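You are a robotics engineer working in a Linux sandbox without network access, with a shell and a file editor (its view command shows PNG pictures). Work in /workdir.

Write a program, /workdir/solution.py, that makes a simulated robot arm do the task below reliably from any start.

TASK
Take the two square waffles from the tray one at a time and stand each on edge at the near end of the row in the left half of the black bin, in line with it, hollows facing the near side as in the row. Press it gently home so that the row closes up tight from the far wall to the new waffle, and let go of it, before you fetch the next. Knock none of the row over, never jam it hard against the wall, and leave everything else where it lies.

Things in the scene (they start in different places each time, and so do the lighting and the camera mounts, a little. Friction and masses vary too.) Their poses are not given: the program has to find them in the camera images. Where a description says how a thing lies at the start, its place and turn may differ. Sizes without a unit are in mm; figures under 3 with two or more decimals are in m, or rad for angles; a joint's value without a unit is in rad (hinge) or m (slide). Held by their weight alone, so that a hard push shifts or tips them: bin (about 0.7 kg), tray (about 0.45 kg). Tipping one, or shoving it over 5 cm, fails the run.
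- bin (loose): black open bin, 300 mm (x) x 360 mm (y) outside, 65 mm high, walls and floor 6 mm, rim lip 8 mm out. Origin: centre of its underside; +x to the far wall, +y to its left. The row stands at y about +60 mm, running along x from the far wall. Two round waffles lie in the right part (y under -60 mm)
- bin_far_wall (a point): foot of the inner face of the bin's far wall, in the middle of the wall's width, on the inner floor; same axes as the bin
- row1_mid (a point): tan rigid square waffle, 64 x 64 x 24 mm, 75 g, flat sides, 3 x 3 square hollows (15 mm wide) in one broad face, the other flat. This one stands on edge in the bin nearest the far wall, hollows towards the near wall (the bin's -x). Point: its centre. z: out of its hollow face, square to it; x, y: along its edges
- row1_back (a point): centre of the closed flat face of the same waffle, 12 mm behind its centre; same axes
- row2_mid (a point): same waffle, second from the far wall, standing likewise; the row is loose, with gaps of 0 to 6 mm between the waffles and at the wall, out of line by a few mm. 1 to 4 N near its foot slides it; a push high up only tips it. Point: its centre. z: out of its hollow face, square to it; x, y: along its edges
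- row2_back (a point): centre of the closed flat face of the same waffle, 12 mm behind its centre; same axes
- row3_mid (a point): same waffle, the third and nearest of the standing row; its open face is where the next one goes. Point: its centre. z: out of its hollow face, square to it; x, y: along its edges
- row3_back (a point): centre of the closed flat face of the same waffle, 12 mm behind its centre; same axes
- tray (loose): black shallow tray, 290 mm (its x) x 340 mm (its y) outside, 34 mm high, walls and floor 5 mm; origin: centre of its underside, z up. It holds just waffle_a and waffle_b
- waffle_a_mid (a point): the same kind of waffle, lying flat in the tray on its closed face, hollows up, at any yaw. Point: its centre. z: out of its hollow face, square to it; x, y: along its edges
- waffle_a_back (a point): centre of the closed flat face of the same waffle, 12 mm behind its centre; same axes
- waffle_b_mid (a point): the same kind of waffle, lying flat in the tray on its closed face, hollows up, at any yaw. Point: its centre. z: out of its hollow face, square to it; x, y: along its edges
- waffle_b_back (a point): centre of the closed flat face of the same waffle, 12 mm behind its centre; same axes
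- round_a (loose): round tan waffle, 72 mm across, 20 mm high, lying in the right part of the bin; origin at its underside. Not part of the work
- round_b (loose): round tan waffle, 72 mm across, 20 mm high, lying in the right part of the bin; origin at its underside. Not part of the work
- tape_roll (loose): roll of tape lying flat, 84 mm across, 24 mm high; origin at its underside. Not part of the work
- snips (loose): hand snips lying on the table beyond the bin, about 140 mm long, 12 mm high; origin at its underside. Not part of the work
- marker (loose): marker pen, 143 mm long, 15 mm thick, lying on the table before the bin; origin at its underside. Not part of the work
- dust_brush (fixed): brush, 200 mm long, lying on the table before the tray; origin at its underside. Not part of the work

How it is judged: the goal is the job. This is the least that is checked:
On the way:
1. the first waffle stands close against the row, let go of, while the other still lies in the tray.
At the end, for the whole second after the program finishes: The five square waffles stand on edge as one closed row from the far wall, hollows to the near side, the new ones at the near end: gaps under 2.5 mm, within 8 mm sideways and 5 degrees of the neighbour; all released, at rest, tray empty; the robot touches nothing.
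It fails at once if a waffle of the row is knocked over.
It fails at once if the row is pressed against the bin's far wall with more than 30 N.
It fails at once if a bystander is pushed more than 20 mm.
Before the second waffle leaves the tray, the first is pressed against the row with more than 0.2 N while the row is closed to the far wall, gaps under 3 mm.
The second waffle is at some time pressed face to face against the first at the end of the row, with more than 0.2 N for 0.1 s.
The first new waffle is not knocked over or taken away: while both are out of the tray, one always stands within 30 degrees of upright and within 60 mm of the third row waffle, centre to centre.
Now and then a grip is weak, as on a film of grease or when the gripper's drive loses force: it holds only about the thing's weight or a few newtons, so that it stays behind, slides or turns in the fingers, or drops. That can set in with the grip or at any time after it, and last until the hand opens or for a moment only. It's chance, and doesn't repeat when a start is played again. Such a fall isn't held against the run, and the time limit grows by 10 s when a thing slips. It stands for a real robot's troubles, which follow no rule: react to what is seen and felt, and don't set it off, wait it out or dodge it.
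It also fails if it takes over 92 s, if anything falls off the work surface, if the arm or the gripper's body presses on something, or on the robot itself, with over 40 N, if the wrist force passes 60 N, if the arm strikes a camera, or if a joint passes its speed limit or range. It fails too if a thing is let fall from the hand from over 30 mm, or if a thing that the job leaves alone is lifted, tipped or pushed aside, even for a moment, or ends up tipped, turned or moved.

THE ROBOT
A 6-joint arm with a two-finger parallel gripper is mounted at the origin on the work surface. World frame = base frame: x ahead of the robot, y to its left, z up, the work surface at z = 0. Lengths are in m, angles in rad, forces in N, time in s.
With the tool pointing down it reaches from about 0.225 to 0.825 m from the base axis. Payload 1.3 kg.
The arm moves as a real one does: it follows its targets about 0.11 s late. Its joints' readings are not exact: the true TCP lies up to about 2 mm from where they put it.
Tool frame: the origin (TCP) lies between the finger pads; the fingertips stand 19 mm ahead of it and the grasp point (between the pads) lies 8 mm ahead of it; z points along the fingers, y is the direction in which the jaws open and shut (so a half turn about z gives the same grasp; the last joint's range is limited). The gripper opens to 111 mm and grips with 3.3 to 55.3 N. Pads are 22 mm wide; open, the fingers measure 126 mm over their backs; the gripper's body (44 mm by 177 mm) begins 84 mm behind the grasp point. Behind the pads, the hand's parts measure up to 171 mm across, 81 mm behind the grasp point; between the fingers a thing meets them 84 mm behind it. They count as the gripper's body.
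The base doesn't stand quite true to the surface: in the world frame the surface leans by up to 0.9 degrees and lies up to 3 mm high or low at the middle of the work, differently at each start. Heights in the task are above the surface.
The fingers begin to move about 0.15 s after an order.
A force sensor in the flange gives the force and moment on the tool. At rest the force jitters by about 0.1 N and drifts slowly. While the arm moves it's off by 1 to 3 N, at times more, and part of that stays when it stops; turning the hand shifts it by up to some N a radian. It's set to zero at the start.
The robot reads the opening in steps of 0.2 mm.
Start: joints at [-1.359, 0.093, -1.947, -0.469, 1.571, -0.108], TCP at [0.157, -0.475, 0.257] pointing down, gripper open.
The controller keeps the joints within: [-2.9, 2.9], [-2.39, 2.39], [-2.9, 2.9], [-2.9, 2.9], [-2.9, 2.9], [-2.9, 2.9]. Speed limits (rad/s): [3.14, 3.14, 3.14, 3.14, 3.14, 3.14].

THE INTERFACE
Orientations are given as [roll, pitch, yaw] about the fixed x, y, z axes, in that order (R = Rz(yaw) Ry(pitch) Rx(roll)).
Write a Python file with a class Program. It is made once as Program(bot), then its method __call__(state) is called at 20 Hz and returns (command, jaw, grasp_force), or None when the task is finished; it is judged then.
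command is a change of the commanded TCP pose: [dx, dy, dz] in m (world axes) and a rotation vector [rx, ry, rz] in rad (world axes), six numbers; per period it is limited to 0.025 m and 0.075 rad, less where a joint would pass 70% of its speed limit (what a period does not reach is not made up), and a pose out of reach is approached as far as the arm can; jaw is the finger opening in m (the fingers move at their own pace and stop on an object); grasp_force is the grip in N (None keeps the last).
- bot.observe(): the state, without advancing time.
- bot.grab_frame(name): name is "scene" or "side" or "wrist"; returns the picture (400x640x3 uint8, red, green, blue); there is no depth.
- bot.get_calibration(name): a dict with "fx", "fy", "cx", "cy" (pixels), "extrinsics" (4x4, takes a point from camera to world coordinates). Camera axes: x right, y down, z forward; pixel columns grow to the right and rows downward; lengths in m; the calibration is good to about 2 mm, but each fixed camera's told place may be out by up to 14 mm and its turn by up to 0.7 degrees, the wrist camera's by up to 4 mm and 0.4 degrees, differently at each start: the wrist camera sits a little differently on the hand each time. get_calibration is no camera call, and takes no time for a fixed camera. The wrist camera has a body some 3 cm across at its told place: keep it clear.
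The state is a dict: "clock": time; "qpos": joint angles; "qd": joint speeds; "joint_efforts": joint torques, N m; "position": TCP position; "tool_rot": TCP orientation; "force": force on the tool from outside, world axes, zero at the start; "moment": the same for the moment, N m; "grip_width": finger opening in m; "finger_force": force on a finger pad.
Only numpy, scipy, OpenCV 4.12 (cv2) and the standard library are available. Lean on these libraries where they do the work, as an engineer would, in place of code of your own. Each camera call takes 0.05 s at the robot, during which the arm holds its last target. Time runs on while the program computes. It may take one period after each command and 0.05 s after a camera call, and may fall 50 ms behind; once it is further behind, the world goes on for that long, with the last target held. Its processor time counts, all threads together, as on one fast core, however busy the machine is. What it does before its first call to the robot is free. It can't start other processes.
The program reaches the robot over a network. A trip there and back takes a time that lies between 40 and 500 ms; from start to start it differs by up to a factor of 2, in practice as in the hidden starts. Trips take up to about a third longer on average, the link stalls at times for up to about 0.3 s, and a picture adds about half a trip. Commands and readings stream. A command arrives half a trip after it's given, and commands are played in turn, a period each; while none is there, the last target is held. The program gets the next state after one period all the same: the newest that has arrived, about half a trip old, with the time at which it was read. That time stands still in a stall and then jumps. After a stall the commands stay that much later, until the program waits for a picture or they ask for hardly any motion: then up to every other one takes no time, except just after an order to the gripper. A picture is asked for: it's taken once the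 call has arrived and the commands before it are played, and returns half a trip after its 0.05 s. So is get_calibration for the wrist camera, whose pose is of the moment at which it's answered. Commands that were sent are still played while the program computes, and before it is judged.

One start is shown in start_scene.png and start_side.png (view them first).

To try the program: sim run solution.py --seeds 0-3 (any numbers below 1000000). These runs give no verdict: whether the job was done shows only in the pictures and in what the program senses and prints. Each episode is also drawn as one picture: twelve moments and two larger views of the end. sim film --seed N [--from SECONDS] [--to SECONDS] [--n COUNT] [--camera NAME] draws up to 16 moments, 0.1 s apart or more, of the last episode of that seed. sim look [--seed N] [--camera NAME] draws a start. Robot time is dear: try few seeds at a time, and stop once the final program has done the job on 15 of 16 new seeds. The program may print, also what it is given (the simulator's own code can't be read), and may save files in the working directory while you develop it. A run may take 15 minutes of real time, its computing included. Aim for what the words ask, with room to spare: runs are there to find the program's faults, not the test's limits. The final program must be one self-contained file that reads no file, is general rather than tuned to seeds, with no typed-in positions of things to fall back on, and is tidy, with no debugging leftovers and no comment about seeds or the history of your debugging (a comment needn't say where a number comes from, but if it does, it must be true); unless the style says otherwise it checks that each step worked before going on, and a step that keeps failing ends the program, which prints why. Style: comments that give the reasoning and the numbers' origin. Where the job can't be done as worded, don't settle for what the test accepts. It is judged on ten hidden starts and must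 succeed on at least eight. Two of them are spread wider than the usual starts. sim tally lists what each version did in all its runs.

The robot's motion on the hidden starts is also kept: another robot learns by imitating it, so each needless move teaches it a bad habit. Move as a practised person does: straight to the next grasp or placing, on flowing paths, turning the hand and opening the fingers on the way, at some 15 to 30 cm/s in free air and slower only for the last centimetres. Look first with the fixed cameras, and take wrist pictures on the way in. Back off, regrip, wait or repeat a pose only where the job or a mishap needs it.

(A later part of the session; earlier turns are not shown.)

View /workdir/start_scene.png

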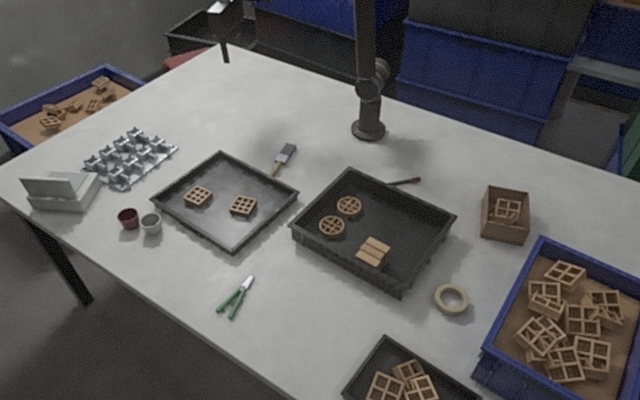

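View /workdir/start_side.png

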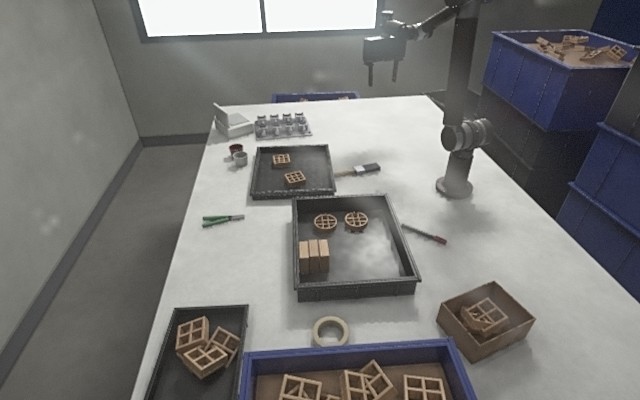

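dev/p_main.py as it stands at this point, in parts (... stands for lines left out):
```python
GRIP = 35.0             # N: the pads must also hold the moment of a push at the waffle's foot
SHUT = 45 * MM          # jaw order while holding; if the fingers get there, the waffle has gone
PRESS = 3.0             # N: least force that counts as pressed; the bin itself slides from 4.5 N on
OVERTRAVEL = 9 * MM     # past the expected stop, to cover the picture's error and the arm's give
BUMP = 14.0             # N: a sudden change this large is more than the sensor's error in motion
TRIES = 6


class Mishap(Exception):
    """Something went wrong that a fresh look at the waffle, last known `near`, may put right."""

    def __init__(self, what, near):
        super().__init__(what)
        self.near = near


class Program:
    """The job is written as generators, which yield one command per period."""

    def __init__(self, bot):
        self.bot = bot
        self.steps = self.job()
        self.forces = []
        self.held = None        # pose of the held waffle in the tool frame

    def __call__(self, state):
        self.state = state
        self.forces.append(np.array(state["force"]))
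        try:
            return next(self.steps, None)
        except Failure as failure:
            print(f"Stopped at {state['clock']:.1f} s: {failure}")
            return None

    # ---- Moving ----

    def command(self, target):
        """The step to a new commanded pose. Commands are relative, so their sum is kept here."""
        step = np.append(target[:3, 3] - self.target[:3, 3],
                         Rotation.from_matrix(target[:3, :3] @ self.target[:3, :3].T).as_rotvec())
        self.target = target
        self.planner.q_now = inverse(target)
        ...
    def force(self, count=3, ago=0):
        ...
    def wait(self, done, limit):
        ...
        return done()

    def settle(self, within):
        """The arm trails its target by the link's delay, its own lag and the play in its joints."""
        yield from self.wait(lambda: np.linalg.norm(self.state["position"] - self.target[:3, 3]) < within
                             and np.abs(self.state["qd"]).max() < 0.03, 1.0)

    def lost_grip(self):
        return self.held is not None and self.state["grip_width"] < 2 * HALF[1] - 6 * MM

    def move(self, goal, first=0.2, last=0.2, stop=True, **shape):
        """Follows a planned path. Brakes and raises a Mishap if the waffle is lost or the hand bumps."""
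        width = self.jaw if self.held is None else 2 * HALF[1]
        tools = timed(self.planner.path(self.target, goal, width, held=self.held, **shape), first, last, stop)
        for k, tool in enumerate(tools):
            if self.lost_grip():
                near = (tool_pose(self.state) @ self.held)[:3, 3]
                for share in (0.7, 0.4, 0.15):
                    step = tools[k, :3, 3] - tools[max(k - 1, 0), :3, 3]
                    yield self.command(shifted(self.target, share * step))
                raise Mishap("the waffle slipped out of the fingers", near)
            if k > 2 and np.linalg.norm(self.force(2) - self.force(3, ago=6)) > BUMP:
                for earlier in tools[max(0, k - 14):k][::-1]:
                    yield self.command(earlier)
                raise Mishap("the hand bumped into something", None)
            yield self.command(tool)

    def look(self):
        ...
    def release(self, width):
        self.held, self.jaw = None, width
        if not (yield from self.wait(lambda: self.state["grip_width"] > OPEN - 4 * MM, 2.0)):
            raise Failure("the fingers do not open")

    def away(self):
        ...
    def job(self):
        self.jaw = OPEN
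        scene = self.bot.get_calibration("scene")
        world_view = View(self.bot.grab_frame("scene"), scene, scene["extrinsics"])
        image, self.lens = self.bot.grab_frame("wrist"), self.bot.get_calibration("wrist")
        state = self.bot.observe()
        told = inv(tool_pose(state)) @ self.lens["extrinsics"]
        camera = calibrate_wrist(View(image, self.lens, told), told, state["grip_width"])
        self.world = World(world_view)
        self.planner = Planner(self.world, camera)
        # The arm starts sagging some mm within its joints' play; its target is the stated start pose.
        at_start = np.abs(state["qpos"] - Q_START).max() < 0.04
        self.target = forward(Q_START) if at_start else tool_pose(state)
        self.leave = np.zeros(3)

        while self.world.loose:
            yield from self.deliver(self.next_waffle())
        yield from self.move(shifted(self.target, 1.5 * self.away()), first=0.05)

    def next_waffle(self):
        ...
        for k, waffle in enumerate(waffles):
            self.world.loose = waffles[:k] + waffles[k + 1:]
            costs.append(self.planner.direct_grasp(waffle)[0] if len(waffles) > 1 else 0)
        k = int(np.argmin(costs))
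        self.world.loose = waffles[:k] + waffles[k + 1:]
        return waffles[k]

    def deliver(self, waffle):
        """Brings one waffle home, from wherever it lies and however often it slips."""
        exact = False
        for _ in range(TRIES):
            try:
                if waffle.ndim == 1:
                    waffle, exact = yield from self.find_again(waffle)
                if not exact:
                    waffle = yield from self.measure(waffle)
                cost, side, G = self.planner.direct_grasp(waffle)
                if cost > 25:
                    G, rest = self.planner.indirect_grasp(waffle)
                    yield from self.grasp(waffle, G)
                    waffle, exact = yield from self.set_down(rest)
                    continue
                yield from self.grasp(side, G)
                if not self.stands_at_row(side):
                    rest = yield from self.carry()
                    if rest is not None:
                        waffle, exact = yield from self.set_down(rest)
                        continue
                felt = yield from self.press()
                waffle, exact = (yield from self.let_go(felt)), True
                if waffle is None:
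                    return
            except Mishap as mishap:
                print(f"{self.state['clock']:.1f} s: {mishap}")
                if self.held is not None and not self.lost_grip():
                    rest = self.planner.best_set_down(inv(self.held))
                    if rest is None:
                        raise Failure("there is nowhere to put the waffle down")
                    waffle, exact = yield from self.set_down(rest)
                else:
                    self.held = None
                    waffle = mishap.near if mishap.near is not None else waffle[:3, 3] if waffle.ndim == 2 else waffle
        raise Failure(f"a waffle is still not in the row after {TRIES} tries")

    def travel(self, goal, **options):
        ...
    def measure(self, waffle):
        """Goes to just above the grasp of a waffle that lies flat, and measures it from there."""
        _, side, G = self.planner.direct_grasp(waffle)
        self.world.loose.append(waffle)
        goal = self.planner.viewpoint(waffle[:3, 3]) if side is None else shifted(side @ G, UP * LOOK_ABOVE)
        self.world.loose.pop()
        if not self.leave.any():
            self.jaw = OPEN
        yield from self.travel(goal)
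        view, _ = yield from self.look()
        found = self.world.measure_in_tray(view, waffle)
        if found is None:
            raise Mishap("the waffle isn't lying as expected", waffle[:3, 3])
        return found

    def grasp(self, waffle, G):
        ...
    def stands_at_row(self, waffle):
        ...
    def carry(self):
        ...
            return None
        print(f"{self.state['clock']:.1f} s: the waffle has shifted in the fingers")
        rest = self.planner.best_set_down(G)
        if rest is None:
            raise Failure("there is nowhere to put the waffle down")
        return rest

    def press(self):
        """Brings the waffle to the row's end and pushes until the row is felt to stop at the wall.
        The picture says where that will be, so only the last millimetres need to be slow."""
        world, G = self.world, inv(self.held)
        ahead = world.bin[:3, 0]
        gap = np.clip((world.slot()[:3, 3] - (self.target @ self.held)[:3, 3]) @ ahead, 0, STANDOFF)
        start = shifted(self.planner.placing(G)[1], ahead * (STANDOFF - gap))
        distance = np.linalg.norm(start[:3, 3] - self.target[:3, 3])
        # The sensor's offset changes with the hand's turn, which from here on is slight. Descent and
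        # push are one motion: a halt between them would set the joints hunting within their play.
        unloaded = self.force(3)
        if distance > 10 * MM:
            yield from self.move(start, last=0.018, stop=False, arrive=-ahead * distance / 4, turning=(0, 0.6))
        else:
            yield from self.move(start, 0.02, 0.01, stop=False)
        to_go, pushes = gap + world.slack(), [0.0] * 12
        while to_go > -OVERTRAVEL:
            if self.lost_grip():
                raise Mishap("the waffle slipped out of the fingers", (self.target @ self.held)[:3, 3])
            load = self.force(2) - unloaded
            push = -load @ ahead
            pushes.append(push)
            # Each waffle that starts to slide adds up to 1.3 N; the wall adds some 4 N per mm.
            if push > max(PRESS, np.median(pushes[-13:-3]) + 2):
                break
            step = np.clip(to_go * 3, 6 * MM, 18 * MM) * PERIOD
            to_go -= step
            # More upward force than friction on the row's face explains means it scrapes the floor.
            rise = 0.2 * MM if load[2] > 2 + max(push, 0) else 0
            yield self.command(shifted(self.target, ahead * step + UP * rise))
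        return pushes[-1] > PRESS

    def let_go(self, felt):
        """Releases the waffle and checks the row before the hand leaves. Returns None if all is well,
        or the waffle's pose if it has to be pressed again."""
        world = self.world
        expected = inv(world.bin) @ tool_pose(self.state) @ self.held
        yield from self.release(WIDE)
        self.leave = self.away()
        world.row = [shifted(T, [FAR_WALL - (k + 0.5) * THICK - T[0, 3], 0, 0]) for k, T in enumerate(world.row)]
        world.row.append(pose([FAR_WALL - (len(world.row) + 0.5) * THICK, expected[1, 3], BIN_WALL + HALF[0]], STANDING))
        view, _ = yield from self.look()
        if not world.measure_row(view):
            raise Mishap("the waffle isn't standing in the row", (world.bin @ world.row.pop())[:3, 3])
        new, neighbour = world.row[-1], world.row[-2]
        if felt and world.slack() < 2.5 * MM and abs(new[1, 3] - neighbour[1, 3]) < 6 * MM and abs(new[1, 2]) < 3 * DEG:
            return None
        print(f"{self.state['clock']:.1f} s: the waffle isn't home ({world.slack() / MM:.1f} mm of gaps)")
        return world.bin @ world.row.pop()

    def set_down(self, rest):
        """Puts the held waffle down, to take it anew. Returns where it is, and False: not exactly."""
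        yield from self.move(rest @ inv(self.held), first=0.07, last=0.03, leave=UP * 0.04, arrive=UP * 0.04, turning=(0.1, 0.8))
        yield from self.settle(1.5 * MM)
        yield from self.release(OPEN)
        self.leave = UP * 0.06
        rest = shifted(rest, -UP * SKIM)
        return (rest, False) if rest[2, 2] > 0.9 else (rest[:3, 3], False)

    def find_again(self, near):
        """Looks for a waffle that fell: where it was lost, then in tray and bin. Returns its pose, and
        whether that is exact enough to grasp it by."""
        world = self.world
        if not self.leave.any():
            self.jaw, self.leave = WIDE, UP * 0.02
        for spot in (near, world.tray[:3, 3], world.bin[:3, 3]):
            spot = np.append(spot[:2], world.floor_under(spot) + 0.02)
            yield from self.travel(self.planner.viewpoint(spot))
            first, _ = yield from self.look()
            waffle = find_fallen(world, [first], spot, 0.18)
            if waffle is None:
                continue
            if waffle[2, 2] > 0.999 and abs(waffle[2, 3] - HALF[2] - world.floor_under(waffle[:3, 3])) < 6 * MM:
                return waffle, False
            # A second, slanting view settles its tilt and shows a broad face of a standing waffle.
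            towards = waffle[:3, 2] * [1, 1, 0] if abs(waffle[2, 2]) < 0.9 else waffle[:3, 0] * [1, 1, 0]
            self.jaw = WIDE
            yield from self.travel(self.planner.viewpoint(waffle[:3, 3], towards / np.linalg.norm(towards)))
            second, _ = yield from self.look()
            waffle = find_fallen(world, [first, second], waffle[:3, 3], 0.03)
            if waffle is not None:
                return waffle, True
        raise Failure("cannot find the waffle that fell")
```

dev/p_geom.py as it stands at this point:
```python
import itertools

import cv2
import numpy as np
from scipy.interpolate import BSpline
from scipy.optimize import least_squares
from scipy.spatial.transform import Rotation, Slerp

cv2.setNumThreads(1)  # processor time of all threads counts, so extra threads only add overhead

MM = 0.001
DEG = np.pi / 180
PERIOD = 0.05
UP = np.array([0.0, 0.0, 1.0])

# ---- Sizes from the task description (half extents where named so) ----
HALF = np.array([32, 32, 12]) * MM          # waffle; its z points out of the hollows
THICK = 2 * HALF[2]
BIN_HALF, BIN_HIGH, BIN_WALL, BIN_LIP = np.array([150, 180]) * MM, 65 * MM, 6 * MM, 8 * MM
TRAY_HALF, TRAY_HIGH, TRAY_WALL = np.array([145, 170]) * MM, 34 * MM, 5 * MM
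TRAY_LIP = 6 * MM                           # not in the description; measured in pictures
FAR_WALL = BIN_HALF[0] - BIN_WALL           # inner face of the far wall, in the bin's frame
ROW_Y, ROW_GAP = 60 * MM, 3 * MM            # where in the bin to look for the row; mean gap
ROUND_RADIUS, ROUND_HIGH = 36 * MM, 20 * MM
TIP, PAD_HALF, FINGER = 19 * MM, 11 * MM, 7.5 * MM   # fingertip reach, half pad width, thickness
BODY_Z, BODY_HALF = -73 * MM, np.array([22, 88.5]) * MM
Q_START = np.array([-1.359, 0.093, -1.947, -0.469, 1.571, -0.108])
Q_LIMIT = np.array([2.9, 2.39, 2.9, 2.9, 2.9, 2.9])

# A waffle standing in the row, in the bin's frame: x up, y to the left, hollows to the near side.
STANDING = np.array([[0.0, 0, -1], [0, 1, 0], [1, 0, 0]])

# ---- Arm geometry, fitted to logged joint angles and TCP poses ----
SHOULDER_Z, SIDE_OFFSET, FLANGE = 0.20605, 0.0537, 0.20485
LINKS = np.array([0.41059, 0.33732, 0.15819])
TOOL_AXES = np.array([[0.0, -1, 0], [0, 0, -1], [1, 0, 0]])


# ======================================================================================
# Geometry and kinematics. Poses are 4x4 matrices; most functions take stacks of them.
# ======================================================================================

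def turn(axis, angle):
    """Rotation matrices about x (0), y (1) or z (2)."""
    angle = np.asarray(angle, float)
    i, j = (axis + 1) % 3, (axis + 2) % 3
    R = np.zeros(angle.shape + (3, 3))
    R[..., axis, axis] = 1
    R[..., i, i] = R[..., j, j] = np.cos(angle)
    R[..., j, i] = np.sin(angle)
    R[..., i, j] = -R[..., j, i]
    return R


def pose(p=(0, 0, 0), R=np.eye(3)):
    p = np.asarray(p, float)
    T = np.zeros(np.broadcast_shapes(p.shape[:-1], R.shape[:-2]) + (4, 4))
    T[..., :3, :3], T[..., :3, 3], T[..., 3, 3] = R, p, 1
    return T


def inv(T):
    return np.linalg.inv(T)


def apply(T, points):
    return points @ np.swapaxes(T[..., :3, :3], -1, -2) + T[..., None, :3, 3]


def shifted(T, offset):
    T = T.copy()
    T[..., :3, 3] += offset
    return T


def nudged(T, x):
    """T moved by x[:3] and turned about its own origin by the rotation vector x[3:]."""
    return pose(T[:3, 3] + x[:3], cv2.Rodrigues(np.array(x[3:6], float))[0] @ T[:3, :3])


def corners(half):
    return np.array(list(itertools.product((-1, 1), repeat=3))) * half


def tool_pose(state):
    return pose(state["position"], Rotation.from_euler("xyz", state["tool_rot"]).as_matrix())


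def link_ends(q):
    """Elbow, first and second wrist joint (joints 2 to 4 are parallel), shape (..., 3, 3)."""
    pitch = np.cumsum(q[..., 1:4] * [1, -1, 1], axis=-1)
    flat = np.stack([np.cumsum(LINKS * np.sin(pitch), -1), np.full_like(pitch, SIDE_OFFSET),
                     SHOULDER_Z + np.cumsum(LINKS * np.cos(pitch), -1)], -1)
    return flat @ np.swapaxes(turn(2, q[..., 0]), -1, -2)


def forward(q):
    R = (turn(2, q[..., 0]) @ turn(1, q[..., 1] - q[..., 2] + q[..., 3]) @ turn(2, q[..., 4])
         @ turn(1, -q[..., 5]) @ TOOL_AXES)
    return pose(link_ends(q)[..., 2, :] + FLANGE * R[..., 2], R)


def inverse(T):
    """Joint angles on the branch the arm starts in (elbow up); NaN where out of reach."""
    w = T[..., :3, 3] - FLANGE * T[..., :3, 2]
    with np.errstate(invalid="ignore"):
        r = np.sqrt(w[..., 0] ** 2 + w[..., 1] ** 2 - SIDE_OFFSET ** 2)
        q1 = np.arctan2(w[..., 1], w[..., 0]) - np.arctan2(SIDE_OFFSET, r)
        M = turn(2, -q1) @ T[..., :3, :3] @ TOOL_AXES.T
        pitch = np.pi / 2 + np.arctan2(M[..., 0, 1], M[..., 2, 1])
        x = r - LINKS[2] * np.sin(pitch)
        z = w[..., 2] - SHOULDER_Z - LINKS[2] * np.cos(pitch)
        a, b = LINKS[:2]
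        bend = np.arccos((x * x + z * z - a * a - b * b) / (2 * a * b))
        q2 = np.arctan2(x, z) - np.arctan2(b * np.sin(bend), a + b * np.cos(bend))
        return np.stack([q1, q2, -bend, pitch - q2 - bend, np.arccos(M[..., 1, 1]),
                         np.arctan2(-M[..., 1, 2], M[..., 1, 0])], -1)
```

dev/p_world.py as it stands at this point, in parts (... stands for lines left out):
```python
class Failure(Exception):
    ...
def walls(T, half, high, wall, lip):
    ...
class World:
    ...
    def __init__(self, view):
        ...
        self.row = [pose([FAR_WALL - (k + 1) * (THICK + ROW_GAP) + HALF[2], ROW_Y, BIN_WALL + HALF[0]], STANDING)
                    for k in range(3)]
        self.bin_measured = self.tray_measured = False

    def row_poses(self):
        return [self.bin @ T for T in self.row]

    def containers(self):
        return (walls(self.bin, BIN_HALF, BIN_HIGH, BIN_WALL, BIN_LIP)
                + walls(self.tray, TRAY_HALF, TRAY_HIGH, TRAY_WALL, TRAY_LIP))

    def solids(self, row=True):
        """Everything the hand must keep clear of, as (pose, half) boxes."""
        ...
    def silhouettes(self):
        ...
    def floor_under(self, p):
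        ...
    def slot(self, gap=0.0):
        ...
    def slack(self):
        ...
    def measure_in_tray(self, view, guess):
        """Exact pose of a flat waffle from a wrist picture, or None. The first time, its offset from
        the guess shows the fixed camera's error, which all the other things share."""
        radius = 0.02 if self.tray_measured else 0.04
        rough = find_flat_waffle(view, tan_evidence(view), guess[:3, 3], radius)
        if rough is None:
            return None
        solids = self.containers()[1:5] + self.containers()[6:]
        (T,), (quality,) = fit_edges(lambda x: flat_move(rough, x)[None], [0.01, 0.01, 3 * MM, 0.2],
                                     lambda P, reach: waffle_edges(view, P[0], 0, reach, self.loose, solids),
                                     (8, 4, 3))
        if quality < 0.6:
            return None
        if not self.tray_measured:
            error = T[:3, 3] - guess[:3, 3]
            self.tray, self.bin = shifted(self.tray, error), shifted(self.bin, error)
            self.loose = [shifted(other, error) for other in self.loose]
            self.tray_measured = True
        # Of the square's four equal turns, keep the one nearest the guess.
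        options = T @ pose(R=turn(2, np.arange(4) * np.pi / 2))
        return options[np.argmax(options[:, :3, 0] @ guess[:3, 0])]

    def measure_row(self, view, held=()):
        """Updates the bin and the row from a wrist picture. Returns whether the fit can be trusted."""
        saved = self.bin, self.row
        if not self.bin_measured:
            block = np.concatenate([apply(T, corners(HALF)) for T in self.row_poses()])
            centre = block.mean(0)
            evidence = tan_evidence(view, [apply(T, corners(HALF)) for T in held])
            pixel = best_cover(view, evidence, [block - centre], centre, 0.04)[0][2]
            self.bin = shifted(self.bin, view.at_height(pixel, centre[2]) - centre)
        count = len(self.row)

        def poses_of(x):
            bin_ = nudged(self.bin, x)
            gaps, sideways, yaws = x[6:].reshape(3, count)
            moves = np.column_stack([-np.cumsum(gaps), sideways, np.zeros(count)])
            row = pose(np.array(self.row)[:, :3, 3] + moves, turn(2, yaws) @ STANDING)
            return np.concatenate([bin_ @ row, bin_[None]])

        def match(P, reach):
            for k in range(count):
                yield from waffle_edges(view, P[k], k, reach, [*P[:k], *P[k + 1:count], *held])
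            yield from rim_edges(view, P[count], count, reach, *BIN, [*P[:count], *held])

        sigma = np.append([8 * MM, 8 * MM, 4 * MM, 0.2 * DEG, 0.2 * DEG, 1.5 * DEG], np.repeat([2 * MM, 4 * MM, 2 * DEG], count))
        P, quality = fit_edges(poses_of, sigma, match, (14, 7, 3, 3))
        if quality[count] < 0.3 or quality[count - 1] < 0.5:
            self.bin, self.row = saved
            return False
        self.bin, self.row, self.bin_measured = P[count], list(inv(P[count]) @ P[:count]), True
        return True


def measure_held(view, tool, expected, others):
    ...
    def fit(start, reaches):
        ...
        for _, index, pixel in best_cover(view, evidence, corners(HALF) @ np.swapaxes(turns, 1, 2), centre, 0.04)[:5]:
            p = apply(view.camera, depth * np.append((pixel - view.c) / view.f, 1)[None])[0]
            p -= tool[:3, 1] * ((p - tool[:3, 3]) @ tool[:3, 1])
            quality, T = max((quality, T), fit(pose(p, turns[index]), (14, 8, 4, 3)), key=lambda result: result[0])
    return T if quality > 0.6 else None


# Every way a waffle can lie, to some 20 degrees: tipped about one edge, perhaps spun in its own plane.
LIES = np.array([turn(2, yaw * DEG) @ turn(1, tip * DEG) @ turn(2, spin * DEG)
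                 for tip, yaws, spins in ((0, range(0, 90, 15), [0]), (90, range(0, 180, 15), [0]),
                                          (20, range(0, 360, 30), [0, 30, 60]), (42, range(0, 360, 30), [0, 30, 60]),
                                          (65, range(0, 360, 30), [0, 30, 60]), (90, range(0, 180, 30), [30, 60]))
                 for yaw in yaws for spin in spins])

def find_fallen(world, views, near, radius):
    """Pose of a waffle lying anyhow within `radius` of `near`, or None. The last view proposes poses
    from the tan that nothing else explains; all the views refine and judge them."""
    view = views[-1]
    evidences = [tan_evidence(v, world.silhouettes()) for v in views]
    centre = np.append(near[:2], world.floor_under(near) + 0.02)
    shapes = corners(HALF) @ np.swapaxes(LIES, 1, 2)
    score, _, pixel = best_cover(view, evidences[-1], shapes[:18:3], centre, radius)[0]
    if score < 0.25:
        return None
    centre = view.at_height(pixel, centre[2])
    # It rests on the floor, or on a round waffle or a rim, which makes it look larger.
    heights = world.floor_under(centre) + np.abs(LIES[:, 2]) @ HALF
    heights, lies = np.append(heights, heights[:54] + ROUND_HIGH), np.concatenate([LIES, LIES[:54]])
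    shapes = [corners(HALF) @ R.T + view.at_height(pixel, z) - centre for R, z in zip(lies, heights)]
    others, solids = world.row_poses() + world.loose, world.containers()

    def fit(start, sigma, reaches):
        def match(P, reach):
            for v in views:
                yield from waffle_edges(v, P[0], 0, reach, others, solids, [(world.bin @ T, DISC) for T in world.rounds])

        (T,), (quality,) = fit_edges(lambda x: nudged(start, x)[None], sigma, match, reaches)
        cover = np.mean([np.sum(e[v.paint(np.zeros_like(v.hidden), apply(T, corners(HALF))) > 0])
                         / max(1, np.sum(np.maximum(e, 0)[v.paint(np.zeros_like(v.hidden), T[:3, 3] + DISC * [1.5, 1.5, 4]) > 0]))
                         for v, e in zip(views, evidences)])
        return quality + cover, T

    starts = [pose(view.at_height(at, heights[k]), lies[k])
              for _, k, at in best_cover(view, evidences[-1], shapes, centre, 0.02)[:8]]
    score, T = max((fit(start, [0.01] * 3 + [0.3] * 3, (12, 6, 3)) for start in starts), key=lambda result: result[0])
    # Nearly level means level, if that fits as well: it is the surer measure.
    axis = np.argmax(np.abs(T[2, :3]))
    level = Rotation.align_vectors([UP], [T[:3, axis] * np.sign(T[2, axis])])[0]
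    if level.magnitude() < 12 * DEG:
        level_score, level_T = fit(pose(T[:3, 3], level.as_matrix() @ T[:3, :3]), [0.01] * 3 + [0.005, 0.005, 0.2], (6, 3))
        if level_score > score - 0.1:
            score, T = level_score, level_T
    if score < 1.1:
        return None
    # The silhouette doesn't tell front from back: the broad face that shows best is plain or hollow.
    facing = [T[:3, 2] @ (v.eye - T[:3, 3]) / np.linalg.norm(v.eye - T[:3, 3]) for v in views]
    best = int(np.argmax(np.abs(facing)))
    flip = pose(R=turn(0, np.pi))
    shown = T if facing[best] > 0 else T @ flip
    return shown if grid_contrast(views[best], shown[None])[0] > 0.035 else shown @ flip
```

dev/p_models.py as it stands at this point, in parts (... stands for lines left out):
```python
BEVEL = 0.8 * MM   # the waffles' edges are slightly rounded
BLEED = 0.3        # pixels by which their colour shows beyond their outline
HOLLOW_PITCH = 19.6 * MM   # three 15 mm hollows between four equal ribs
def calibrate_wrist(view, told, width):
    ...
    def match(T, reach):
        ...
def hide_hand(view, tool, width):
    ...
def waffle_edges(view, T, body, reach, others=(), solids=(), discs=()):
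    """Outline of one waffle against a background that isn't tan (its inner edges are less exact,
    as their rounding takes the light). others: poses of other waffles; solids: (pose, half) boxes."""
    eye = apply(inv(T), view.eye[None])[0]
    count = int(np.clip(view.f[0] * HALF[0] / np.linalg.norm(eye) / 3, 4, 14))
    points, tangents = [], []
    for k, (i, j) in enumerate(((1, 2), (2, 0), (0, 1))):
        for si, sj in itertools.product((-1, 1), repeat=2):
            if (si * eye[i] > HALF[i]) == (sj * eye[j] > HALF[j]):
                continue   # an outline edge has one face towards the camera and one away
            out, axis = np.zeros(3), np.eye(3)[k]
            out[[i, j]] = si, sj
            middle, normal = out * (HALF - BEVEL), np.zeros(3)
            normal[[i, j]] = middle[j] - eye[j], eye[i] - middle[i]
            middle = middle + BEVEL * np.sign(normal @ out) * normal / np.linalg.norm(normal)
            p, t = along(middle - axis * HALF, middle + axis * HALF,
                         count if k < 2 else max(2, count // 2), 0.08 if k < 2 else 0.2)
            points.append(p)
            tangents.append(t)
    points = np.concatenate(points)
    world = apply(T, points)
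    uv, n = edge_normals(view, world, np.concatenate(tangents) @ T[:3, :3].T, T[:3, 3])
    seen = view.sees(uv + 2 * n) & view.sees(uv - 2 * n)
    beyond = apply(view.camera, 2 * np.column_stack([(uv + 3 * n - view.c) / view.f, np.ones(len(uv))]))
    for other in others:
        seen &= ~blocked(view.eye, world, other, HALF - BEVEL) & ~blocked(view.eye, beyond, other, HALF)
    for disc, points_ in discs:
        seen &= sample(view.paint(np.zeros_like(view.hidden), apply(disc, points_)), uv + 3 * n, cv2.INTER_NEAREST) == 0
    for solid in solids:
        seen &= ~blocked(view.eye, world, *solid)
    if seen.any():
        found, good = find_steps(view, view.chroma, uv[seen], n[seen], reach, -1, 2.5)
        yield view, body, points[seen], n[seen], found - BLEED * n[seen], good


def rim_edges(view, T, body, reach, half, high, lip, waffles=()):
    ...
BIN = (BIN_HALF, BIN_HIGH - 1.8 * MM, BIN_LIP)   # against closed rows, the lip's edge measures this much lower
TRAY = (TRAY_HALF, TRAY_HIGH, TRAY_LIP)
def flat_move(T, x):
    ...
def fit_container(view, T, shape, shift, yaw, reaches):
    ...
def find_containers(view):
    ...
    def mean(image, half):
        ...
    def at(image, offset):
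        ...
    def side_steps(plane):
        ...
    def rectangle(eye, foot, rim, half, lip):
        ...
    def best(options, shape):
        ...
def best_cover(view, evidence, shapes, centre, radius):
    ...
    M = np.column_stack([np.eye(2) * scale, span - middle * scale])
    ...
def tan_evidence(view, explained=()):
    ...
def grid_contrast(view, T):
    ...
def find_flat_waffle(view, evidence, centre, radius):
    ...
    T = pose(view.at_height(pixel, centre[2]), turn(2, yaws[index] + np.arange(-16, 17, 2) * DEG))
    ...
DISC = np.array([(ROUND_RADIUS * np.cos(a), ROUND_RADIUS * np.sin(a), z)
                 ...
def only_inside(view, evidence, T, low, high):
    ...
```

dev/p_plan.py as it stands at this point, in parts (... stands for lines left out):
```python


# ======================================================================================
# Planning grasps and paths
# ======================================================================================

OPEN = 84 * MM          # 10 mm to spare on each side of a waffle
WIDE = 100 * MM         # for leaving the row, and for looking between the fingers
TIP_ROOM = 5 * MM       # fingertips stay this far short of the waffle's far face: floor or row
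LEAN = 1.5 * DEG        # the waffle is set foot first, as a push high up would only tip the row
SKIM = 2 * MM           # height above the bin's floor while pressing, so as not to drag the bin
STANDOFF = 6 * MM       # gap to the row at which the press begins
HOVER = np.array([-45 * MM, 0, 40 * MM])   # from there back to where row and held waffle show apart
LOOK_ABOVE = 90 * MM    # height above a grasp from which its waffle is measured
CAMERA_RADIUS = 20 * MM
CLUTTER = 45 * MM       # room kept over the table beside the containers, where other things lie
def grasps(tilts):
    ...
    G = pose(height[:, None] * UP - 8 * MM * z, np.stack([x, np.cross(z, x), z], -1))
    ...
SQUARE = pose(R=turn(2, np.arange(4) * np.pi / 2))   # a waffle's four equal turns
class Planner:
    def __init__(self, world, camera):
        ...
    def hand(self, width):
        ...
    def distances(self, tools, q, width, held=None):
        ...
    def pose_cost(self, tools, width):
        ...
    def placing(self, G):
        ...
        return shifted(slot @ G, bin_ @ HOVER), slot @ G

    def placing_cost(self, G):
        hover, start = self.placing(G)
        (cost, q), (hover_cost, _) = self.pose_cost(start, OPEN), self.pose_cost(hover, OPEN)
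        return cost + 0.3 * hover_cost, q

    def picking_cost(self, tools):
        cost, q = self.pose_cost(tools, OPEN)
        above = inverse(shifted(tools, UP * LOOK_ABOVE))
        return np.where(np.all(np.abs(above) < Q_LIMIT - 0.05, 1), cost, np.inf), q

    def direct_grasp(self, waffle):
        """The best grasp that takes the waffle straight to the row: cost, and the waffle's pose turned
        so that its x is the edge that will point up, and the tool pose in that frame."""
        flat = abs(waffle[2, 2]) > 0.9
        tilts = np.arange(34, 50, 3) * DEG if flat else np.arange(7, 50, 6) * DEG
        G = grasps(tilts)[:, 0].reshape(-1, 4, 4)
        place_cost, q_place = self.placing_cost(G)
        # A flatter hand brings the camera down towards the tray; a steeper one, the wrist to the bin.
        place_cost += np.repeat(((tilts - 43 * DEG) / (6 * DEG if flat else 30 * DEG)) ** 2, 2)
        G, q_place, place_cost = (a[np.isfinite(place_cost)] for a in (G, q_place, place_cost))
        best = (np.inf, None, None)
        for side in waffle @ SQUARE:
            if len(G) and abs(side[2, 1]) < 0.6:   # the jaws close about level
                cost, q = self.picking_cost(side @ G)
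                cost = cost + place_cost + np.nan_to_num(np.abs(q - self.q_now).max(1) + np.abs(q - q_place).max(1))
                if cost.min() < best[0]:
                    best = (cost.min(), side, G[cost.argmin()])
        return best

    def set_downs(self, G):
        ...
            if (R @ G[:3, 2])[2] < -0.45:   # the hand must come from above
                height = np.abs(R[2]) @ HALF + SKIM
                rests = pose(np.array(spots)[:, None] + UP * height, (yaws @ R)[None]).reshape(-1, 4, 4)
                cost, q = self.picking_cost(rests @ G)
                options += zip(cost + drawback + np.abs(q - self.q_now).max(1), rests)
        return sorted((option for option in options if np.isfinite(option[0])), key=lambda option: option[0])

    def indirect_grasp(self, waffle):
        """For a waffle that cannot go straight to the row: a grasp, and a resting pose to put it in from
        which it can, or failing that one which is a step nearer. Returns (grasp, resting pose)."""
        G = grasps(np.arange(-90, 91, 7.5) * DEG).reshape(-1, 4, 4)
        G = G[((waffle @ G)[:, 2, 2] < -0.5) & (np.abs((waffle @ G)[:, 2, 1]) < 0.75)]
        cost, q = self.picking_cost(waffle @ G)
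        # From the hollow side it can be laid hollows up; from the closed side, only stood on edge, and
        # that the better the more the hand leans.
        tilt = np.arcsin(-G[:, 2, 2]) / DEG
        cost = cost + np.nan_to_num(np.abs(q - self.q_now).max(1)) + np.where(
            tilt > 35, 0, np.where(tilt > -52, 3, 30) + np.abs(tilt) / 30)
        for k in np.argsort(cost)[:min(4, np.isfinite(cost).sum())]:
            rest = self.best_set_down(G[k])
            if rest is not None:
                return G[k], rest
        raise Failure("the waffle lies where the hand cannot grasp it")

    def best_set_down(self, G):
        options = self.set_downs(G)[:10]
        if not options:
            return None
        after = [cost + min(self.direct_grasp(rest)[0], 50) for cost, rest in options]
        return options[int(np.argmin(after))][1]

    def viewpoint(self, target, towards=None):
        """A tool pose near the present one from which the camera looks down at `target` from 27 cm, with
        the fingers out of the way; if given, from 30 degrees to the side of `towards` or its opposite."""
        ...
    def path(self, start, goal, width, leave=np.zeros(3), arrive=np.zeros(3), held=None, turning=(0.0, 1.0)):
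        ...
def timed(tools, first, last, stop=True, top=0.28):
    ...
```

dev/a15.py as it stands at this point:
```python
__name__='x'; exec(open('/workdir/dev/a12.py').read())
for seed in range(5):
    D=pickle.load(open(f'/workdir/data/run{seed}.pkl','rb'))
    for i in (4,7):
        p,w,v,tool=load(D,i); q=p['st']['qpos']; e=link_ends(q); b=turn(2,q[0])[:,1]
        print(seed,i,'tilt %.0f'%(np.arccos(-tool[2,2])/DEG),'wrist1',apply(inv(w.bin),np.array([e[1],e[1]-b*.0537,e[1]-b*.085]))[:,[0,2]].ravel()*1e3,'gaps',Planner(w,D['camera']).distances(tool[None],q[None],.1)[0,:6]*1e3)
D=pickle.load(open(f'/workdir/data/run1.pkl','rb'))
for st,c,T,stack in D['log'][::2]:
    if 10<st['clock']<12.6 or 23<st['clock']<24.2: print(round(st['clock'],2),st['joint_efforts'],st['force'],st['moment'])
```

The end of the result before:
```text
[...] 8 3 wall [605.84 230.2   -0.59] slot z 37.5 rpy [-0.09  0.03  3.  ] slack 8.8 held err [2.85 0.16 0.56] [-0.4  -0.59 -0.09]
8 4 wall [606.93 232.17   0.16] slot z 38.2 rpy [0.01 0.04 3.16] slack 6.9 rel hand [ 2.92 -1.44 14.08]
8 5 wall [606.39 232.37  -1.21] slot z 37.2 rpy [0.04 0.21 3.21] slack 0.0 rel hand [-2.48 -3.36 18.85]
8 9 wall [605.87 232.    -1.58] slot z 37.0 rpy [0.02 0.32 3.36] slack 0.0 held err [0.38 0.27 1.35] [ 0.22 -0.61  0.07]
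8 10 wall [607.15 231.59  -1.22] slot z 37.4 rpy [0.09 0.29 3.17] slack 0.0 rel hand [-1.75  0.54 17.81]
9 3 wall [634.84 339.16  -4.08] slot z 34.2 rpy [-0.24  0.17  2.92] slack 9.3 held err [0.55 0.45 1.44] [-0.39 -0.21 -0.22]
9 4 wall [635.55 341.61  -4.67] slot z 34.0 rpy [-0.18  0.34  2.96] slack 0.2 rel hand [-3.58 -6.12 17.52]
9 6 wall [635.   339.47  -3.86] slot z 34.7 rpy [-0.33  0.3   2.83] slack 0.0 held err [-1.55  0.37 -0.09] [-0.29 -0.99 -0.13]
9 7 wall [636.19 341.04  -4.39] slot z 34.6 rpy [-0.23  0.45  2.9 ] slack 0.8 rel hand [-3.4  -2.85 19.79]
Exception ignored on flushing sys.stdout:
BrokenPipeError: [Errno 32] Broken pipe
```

```bash
cd /workdir; python3 - <<'E'
exec(open('dev/sub.py').read())
s=open('dev/p_main.py').read()
a=s.index("    def deliver(self"); b=s.index("    def press(self")
s=s[:a]+'''    def deliver(self, guess):
        """Brings one waffle home, from wherever it comes to lie on the way."""
        self.last_seen, waffle = guess, None
        for attempt in range(TRIES):
            try:
                if attempt == 0:
                    waffle = yield from self.measure(guess)
                elif waffle is None:
                    waffle = yield from self.find_again()
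                waffle = yield from self.advance(waffle)
                if waffle is None:
                    return
            except Mishap as mishap:
                self.report(mishap)
                waffle = None
        raise Failure(f"a waffle is still not in the row after {TRIES} tries")

    def advance(self, waffle):
        """Grasps the waffle and takes it as far as that grasp allows. Returns None if it is home, or
        else the pose in which it was left."""
        self.last_seen = waffle
        cost, side, G = self.planner.direct_grasp(waffle)
        if cost > AWKWARD:
            self.report("the waffle has to be laid another way first")
            G, opening, rest = self.planner.indirect_grasp(waffle)
            yield from self.grasp(waffle, G, opening)
            return (yield from self.set_down(rest))
        yield from self.grasp(side, G, OPEN)
        if not self.stands_at_row(side) and not (yield from self.carry()):
            self.report("the waffle has shifted in the fingers")
            return (yield from self.set_down(self.planner.best_set_down(inv(self.held))))
        felt = yield from self.press()
        return (yield from self.let_go(felt))

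    def travel(self, goal, done_turning=1.0, **options):
        """Moves the empty hand; if it is still round a waffle, it first draws clear of that."""
        leave, self.leave = self.leave, np.zeros(3)
        yield from self.move(goal, first=0.08 if leave.any() else 0.2, leave=leave,
                             turning=(0.15 if leave.any() else 0, done_turning), **options)

    def measure(self, guess):
        """Goes to just above the grasp of a waffle that lies flat, and measures it from there."""
        _, side, G = self.planner.direct_grasp(guess)
        with self.world.including(guess):
            yield from self.travel(self.planner.viewpoint(guess[:3, 3]) if side is None
                                   else shifted(side @ G, UP * LOOK_ABOVE))
        view, _ = yield from self.look()
        waffle = self.world.measure_in_tray(view, guess)
        if waffle is None:
            raise Mishap("the waffle isn't lying as expected")
        return waffle

    def grasp(self, waffle, G, opening):
        goal = waffle @ G
        offset = inv(self.target) @ goal
        distance = np.linalg.norm(offset[:3, 3])
        if distance < 0.04 and abs(offset[1, 3]) < 8 * MM and offset[1, 1] > np.cos(8 * DEG):
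            # The fingers are on either side of it already.
            self.jaw, self.leave = opening, np.zeros(3)
            yield from self.move(goal, 0.05, 0.035)
        else:
            self.jaw = max(opening, OPEN) if self.leave.any() else opening
            with self.world.including(waffle):
                yield from self.travel(goal, 0.75, last=0.035, arrive=UP * min(0.05, distance / 3), jaw=opening)
        yield from self.settle(2.5 * MM)
        self.jaw = SHUT
        yield from self.wait(lambda: self.state["grip_width"] < SHUT + 5 * MM or (
            self.state["grip_width"] < 2 * HALF[1] + 3 * MM and self.state["finger_force"] > GRIP / 2), 1.0)
        if abs(self.state["grip_width"] - 2 * HALF[1]) > 3 * MM:
            yield from self.release(opening)
            raise Mishap("the fingers didn't close on the waffle's sides")
        # Closing centres the waffle and squares it to the pads; the rest stays as it was.
        self.held = inv(G)
        self.held[[0, 2], 3] = (inv(tool_pose(self.state)) @ waffle)[[0, 2], 3]

    def stands_at_row(self, waffle):
        offset = inv(self.world.slot()) @ waffle
        return (self.world.bin_measured and np.all(np.abs(offset[:3, 3]) < [6 * MM, 12 * MM, 30 * MM])
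                and np.trace(offset[:3, :3]) > 1 + 2 * np.cos(8 * DEG))

    def carry(self):
        """Lifts the waffle, turns it upright on the way, and stops short of the row to see both in one
        picture. Returns whether it still sits in the fingers so that it can be pressed home."""
        hover, _ = self.planner.placing(inv(self.held))
        yield from self.move(hover, first=0.07, last=0.15, leave=UP * 0.05, arrive=UP * 0.03, turning=(0.1, 0.95))
        view, tool = yield from self.look()
        self.check_grip()
        seen = measure_held(view, tool, tool @ self.held, self.world.row_poses())
        if seen is None:
            raise Mishap("the waffle can't be made out in the hand")
        self.held = inv(tool) @ seen
        if not self.world.measure_row(view, [seen]):
            raise Mishap("the row and the far wall can't be made out")
        G = inv(self.held)
        tips = apply(G, np.array([[x, 0, TIP] for x in (-PAD_HALF, PAD_HALF)]))
        return self.planner.placing_cost(G[None])[0][0] < AWKWARD / 2 and -HALF[2] + MM < tips[:, 2].min() < 3 * MM

'''+s[b:]
a=s.index("    def set_down(self")
s=s[:a]+'''    def set_down(self, rest):
        """Puts the held waffle down in the pose `rest`, to take it anew, and returns where it lies."""
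        if rest is None:
            raise Failure("there is nowhere to put the waffle down")
        goal, height = rest @ inv(self.held), 12 * MM
        yield from self.move(shifted(goal, UP * height), first=0.07, last=0.03, stop=False,
                             leave=UP * min(0.04, np.linalg.norm(goal[:2, 3] - self.target[:2, 3]) / 3),
                             arrive=UP * 0.025, turning=(0.1, 0.75))
        # It may have sagged in the fingers, so the last part goes by feel.
        unloaded = self.force(3)
        while height > 0 and (self.force(2) - unloaded)[2] < 3:
            self.check_grip()
            height -= MM
            yield self.command(shifted(self.target, -UP * MM))
        yield from self.settle(4 * MM)
        yield from self.release(OPEN)
        self.last_seen = shifted(rest, -UP * SKIM)
        view, _ = yield from self.look()
        waffle = confirm(self.world, view, self.last_seen)
        if waffle is None:
            raise Mishap("the waffle didn't stay as it was put down")
        return waffle

    def find_again(self):
        """Exact pose of the waffle after a mishap. If it stayed behind, it shows from where the hand is.
        If not, the hand looks down where it was lost, then into tray and bin."""
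        world, near = self.world, self.last_seen[:3, 3]
        if self.held is not None:
            if self.state["grip_width"] > 2 * HALF[1] - 6 * MM:
                return (yield from self.set_down(self.planner.best_set_down(inv(self.held))))
            yield from self.release(OPEN)
            if np.linalg.norm(self.lost_at - near) < 0.06:
                view, _ = yield from self.look()
                waffle = confirm(world, view, self.last_seen)
                if waffle is not None:
                    self.leave = np.zeros(3)
                    return waffle
            near = self.lost_at
        for spot in (near, world.bin[:3, 3], world.tray[:3, 3]):
            spot = np.append(spot[:2], world.floor_under(spot) + 0.02)
            yield from self.travel(self.planner.viewpoint(spot))
            first, _ = yield from self.look()
            world.refresh(first)
            waffle = find_fallen(world, [first], spot, 0.18)
            if waffle is None:
                continue
            if abs(waffle[2, 2]) > 0.999 and abs(waffle[2, 3] - HALF[2] - world.floor_under(waffle[:3, 3])) < 5 * MM:
                return waffle
            # A second, slanting view settles its tilt and shows a broad face of a standing waffle.
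            towards = waffle[:3, 2 if abs(waffle[2, 2]) < 0.95 else 0] * [1, 1, 0]
            with world.including(waffle):
                yield from self.travel(self.planner.viewpoint(waffle[:3, 3], towards / np.linalg.norm(towards)))
            second, _ = yield from self.look()
            waffle = find_fallen(world, [first, second], waffle[:3, 3], 0.03)
            if waffle is not None:
                return waffle
        raise Failure("cannot find the waffle that fell")
'''
open('dev/p_main.py','w').write(s)
sub('p_main.py',
('''    """Something went wrong that a fresh look at the waffle, last known `near`, may put right."""

    def __init__(self, what, near):
        super().__init__(what)
        self.near = near
''','''    """Something went wrong that a fresh look at the waffle may put right."""
'''),
("TRIES = 6","AWKWARD = 25            # planner's cost above which a grasp isn't worth the risk\nTRIES = 7               # grasps per waffle; turning a fallen one over takes up to three"),
('''    def lost_grip(self):
        return self.held is not None and self.state["grip_width"] < 2 * HALF[1] - 6 * MM
''','''    def check_grip(self):
        if self.held is not None and self.state["grip_width"] < 2 * HALF[1] - 6 * MM:
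            self.lost_at = (tool_pose(self.state) @ self.held)[:3, 3]
            raise Mishap("the waffle slipped out of the fingers")
'''),
('''    def move(self, goal, first=0.2, last=0.2, stop=True, **shape):
        """Follows a planned path. Brakes and raises a Mishap if the waffle is lost or the hand bumps."""
        width = self.jaw if self.held is None else 2 * HALF[1]
''','''    def move(self, goal, first=0.2, last=0.2, stop=True, jaw=None, **shape):
        """Follows a planned path, setting the opening to `jaw` halfway. Brakes and raises a Mishap if
        the waffle is lost or the hand bumps into something."""
        jaw = jaw or self.jaw
        width = jaw if self.held is None else 2 * HALF[1]
'''),
('''            if self.lost_grip():
                near = (tool_pose(self.state) @ self.held)[:3, 3]
                for share in (0.7, 0.4, 0.15):
                    step = tools[k, :3, 3] - tools[max(k - 1, 0), :3, 3]
                    yield self.command(shifted(self.target, share * step))
                raise Mishap("the waffle slipped out of the fingers", near)
''','''            try:
                self.check_grip()
            except Mishap:
                for share in (0.7, 0.4, 0.15):
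                    yield self.command(shifted(self.target, share * (tool - tools[max(k - 1, 0)])[:3, 3]))
                raise
'''),
('''                raise Mishap("the hand bumped into something", None)
''','''                raise Mishap("the hand bumped into something")
            if 2 * k >= len(tools) - 1:
                self.jaw = jaw
'''),
('''        self.held, self.jaw = None, width
        if not (yield from self.wait(lambda: self.state["grip_width"] > OPEN - 4 * MM, 2.0)):
''','''        self.held, self.jaw, self.leave = None, width, UP * 0.06
        if not (yield from self.wait(lambda: self.state["grip_width"] > min(width, OPEN) - 4 * MM, 2.0)):
'''),
('''            if self.lost_grip():
                raise Mishap("the waffle slipped out of the fingers", (self.target @ self.held)[:3, 3])
''','''            self.check_grip()
'''),
("rise = 0.2 * MM if load[2] > 2 + max(push, 0) else 0","rise = 0.3 * MM if load[2] > 1.5 + 0.7 * max(push, 0) else 0"),
('''            raise Mishap("the waffle isn't standing in the row", (world.bin @ world.row.pop())[:3, 3])
''','''            self.last_seen = world.bin @ world.row.pop()
            raise Mishap("the waffle isn't standing in the row")
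'''),
('''print(f"{self.state['clock']:.1f} s: the waffle isn't home ({world.slack() / MM:.1f} mm of gaps)")''','''self.report(f"the waffle isn't home ({world.slack() / MM:.1f} mm of gaps)")'''),
('''    # ---- Moving ----
''','''    def report(self, what):
        print(f"{self.state['clock']:.1f} s: {what}")

    # ---- Moving ----
'''),
('''print(f"Stopped at {state['clock']:.1f} s: {failure}")''','''self.report(f"stopping, because {failure}")'''),
('''        self.held = None        # pose of the held waffle in the tool frame
''','''        self.jaw = OPEN
        self.held = None            # pose of the held waffle in the tool frame
        self.leave = np.zeros(3)    # way the hand must first go, while it is still round a waffle
        self.last_seen = None       # pose in which the present waffle last lay
        self.lost_at = None         # where it left the fingers
'''),
("        self.jaw = OPEN\n        scene =","        scene ="),("tool_pose(state)\n        self.leave = np.zeros(3)\n","tool_pose(state)\n"),
)
sub('p_geom.py',("import itertools\n","import itertools\nfrom contextlib import contextmanager\n"))
sub('p_world.py',
('''    def containers(self):''','''    @contextmanager
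    def including(self, waffle):
        """Counts the waffle being worked on as an obstacle too."""
        self.loose.append(waffle)
        try:
            yield
        finally:
            self.loose.pop()

    def containers(self):'''),
('''    def measure_row(self''','''    def refresh(self, view):
        """Corrects the containers and the round waffles from a wrist picture, for working close to them."""
        for name, shape in (("tray", TRAY),) + (() if self.bin_measured else (("bin", BIN),)):
            T, quality = fit_container(view, getattr(self, name), shape, 8 * MM, 1 * DEG, (24, 10, 4, 3))
            if quality > 0.4:
                setattr(self, name, T)
        evidence = tan_evidence(view)
        for k, T in enumerate(self.rounds):
            centre = (self.bin @ T)[:3, 3]
            if view.sees(view.project(centre + DISC)).mean() > 0.9:
                pixel = best_cover(view, evidence, [DISC], centre, 0.015)[0][2]
                self.rounds[k] = inv(self.bin) @ pose(view.at_height(pixel, centre[2]))

    def measure_row(self'''),
('''        count = len(self.row)

        def poses_of(x):
            bin_ = nudged(self.bin, x)
''','''        count = len(self.row)
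        level = pose(self.bin[:3, 3], turn(2, np.arctan2(self.bin[1, 0], self.bin[0, 0])))

        def poses_of(x):
            bin_ = nudged(level, x)
'''),("0.2 * DEG, 0.2 * DEG, 1.5","0.25 * DEG, 0.25 * DEG, 1.5"),
('''# Every way a waffle can lie''','''def fit_loose(world, views, start, sigma, reaches):
    """Edge fit of a waffle among the other things. Returns its pose and the fit's quality."""
    others, solids = world.row_poses() + world.loose, world.containers()
    solids = solids[1:5] + solids[6:]
    discs = [apply(world.bin @ T, DISC) for T in world.rounds]

    def match(P, reach):
        for view in views:
            yield from waffle_edges(view, P[0], 0, reach, others, solids, discs)

    (T,), (quality,) = fit_edges(lambda x: nudged(start, x)[None], sigma, match, reaches)
    return T, quality


def confirm(world, view, expected):
    """Exact pose of a waffle that should be resting level, about as `expected`; None if it isn't."""
    T, quality = fit_loose(world, [view], expected, [6 * MM, 6 * MM, 2 * MM, 0.3 * DEG, 0.3 * DEG, 5 * DEG], (16, 8, 4, 3))
    return T if quality > 0.8 and abs(T[2, 3] - expected[2, 3]) < 6 * MM else None


# Every way a waffle can lie'''),
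('''    others, solids = world.row_poses() + world.loose, world.containers()

    def fit(start, sigma, reaches):
        def match(P, reach):
            for v in views:
                yield from waffle_edges(v, P[0], 0, reach, others, solids, [(world.bin @ T, DISC) for T in world.rounds])

        (T,), (quality,) = fit_edges(lambda x: nudged(start, x)[None], sigma, match, reaches)
''','''
    def fit(start, sigma, reaches):
        T, quality = fit_loose(world, views, start, sigma, reaches)
'''),
('''        solids = self.containers()[1:5] + self.containers()[6:]
        (T,), (quality,) = fit_edges(lambda x: flat_move(rough, x)[None], [0.01, 0.01, 3 * MM, 0.2],
                                     lambda P, reach: waffle_edges(view, P[0], 0, reach, self.loose, solids),
                                     (8, 4, 3))
''','''        T, quality = fit_loose(self, [view], rough, [0.01, 0.01, 3 * MM, 0.1 * DEG, 0.1 * DEG, 0.2], (8, 4, 3))
'''))
sub('p_models.py',("    for disc, points_ in discs:\n","    for disc in discs:\n"),("apply(disc, points_))","disc)"))
sub('p_plan.py',("(6 * DEG if flat else 30 * DEG)","(6 * DEG if flat else 8 * DEG)"),("else np.arange(7, 50, 6) * DEG","else np.arange(9, 50, 4) * DEG"))
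s=open('dev/p_plan.py').read()
a=s.index("    def indirect_grasp"); b=s.index("    def best_set_down")
s=s[:a]+'''    def indirect_grasp(self, waffle):
        """For a waffle that cannot go straight to the row: a grasp, its opening, and a resting pose from
        which it can, or failing that one which is a step nearer. Where it is hemmed in, the fingers
        open less and take it off centre."""
        centred = grasps(np.arange(-90, 91, 7.5) * DEG).reshape(-1, 4, 4)
        centred = centred[((waffle @ centred)[:, 2, 2] < -0.5) & (np.abs((waffle @ centred)[:, 2, 1]) < 0.75)]
        edgewise = np.cross(centred[:, :3, 1], UP)
        for opening, offsets in ((OPEN, [0]), (NARROW, [-0.018, -0.009, 0, 0.009, 0.018])):
            G = np.concatenate([shifted(centred, offset * edgewise) for offset in offsets])
            cost, q = self.picking_cost(waffle @ G, opening)
            # From the hollow side it can be laid hollows up; from the closed side only stood on edge,
            # and that only if the hand leans well towards one edge.
            tilt = np.arcsin(np.clip(-G[:, 2, 2], -1, 1)) / DEG
            cost = cost + np.nan_to_num(np.abs(q - self.q_now).max(1)) + np.select([tilt > 35, tilt > -55], [0, 4], 20)
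            for k in np.argsort(cost)[:4]:
                if cost[k] < (30 if opening == OPEN else np.inf):
                    rest = self.best_set_down(G[k])
                    if rest is not None:
                        return G[k], opening, rest
        raise Failure("the waffle lies where the hand cannot grasp it")

'''+s[b:]
s=s.replace("def picking_cost(self, tools):\n        cost, q = self.pose_cost(tools, OPEN)","def picking_cost(self, tools, opening=OPEN):\n        cost, q = self.pose_cost(tools, opening)")
s=s.replace("WIDE = 100","NARROW = 73 * MM        # for a fallen waffle that is hemmed in\nWIDE = 100")
open('dev/p_plan.py','w').write(s)
E
cat > dev/plantest.py <<'E'
__name__='x'; exec(open('/workdir/dev/a12.py').read())
import time,sys,collections
rng=np.random.default_rng(int(sys.argv[1])); res=collections.Counter(); np.set_printoptions(legacy="1.25")
for n in range(int(sys.argv[2])):
    D=pickle.load(open(f'/workdir/data/run{rng.integers(10)}.pkl','rb')); i=[k for k,p in enumerate(D['pics']) if 'carry' in p['phase']][rng.choice([0,-1])]
    p,w,v,tool=load(D,i); w.measure_row(v,[tool@p['held']]); pl=Planner(w,D['camera']); pl.q_now=np.array([0,.3,-2,-.7,1.57,0])
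    kind=rng.choice(['up','down','edge']); R=turn(2,rng.uniform(0,6.3))@{'up':np.eye(3),'down':turn(0,np.pi),'edge':STANDING}[kind]
    while True:
        where=rng.choice(['bin','bin','tray'])
        c=(w.bin@[rng.uniform(-.12,.08),rng.uniform(-.15,.13),.006,1] if where=='bin' else w.tray@[rng.uniform(-.1,.1),rng.uniform(-.05,.15),.005,1])[:3]
        W=pose(c+UP*(np.abs(R[2])@HALF),R); P=apply(W,np.array(list(itertools.product(np.linspace(-1,1,7),np.linspace(-1,1,7),(-.9,0,.9))))*HALF*.98)
        if not any((np.abs(apply(inv(T),P))<h).all(1).any() for T,h in w.solids()): break
    steps=0;t=time.process_time();W0=W; msg=''
    try:
        while True:
            cost,side,G=pl.direct_grasp(W)
            if cost<=25:
                pl.path(side@G,pl.placing(G)[0],.064,UP*.05,UP*.03,inv(G),(.1,.95)); break
            G,o,rest=pl.indirect_grasp(W); goal=rest@inv(inv(G))
            with w.including(W): pl.path(forward(pl.q_now),W@G,o,UP*.06,UP*.05,None,(.15,.75))
            pl.path(W@G,shifted(goal,UP*.012),.064,UP*.04,UP*.025,inv(G),(.1,.75))
            pl.q_now=inverse(goal); W=shifted(rest,-UP*SKIM); steps+=1; msg+=' %.0f/%.0f->%.0f'%(np.arcsin(-G[2,2]*.9999)/DEG,o*1e3,rest[2,2])
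            if steps>4: raise Failure('loop')
        res[where,kind,steps]+=1
        if steps>2: print('long',where,kind,msg)
    except Failure as e: res[where,kind,str(e)]+=1; print(where,kind,(inv(w.bin if where=='bin' else w.tray)@W0)[:2,3]*1e3,e,msg)
    res['tmax']=max(res['tmax'],time.process_time()-t)
for k in sorted(res,key=str): print(k,res[k])
E
python3 dev/plantest.py 0 150
```

```text
bin edge [13.91 50.13] the waffle lies where the hand cannot grasp it 
bin edge [-103.56  -51.36] the waffle lies where the hand cannot grasp it 
bin edge [-102.01  105.94] the waffle lies where the hand cannot grasp it 
bin edge [-111.71    4.54] the waffle lies where the hand cannot grasp it 
('bin', 'down', 1) 37
('bin', 'edge', 'the waffle lies where the hand cannot grasp it') 4
('bin', 'edge', 0) 17
('bin', 'edge', 1) 5
('bin', 'up', 0) 11
('bin', 'up', 1) 7
('tray', 'down', 1) 22
('tray', 'edge', 0) 18
('tray', 'edge', 1) 1
('tray', 'up', 0) 28
tmax 0.44245460899999856
```

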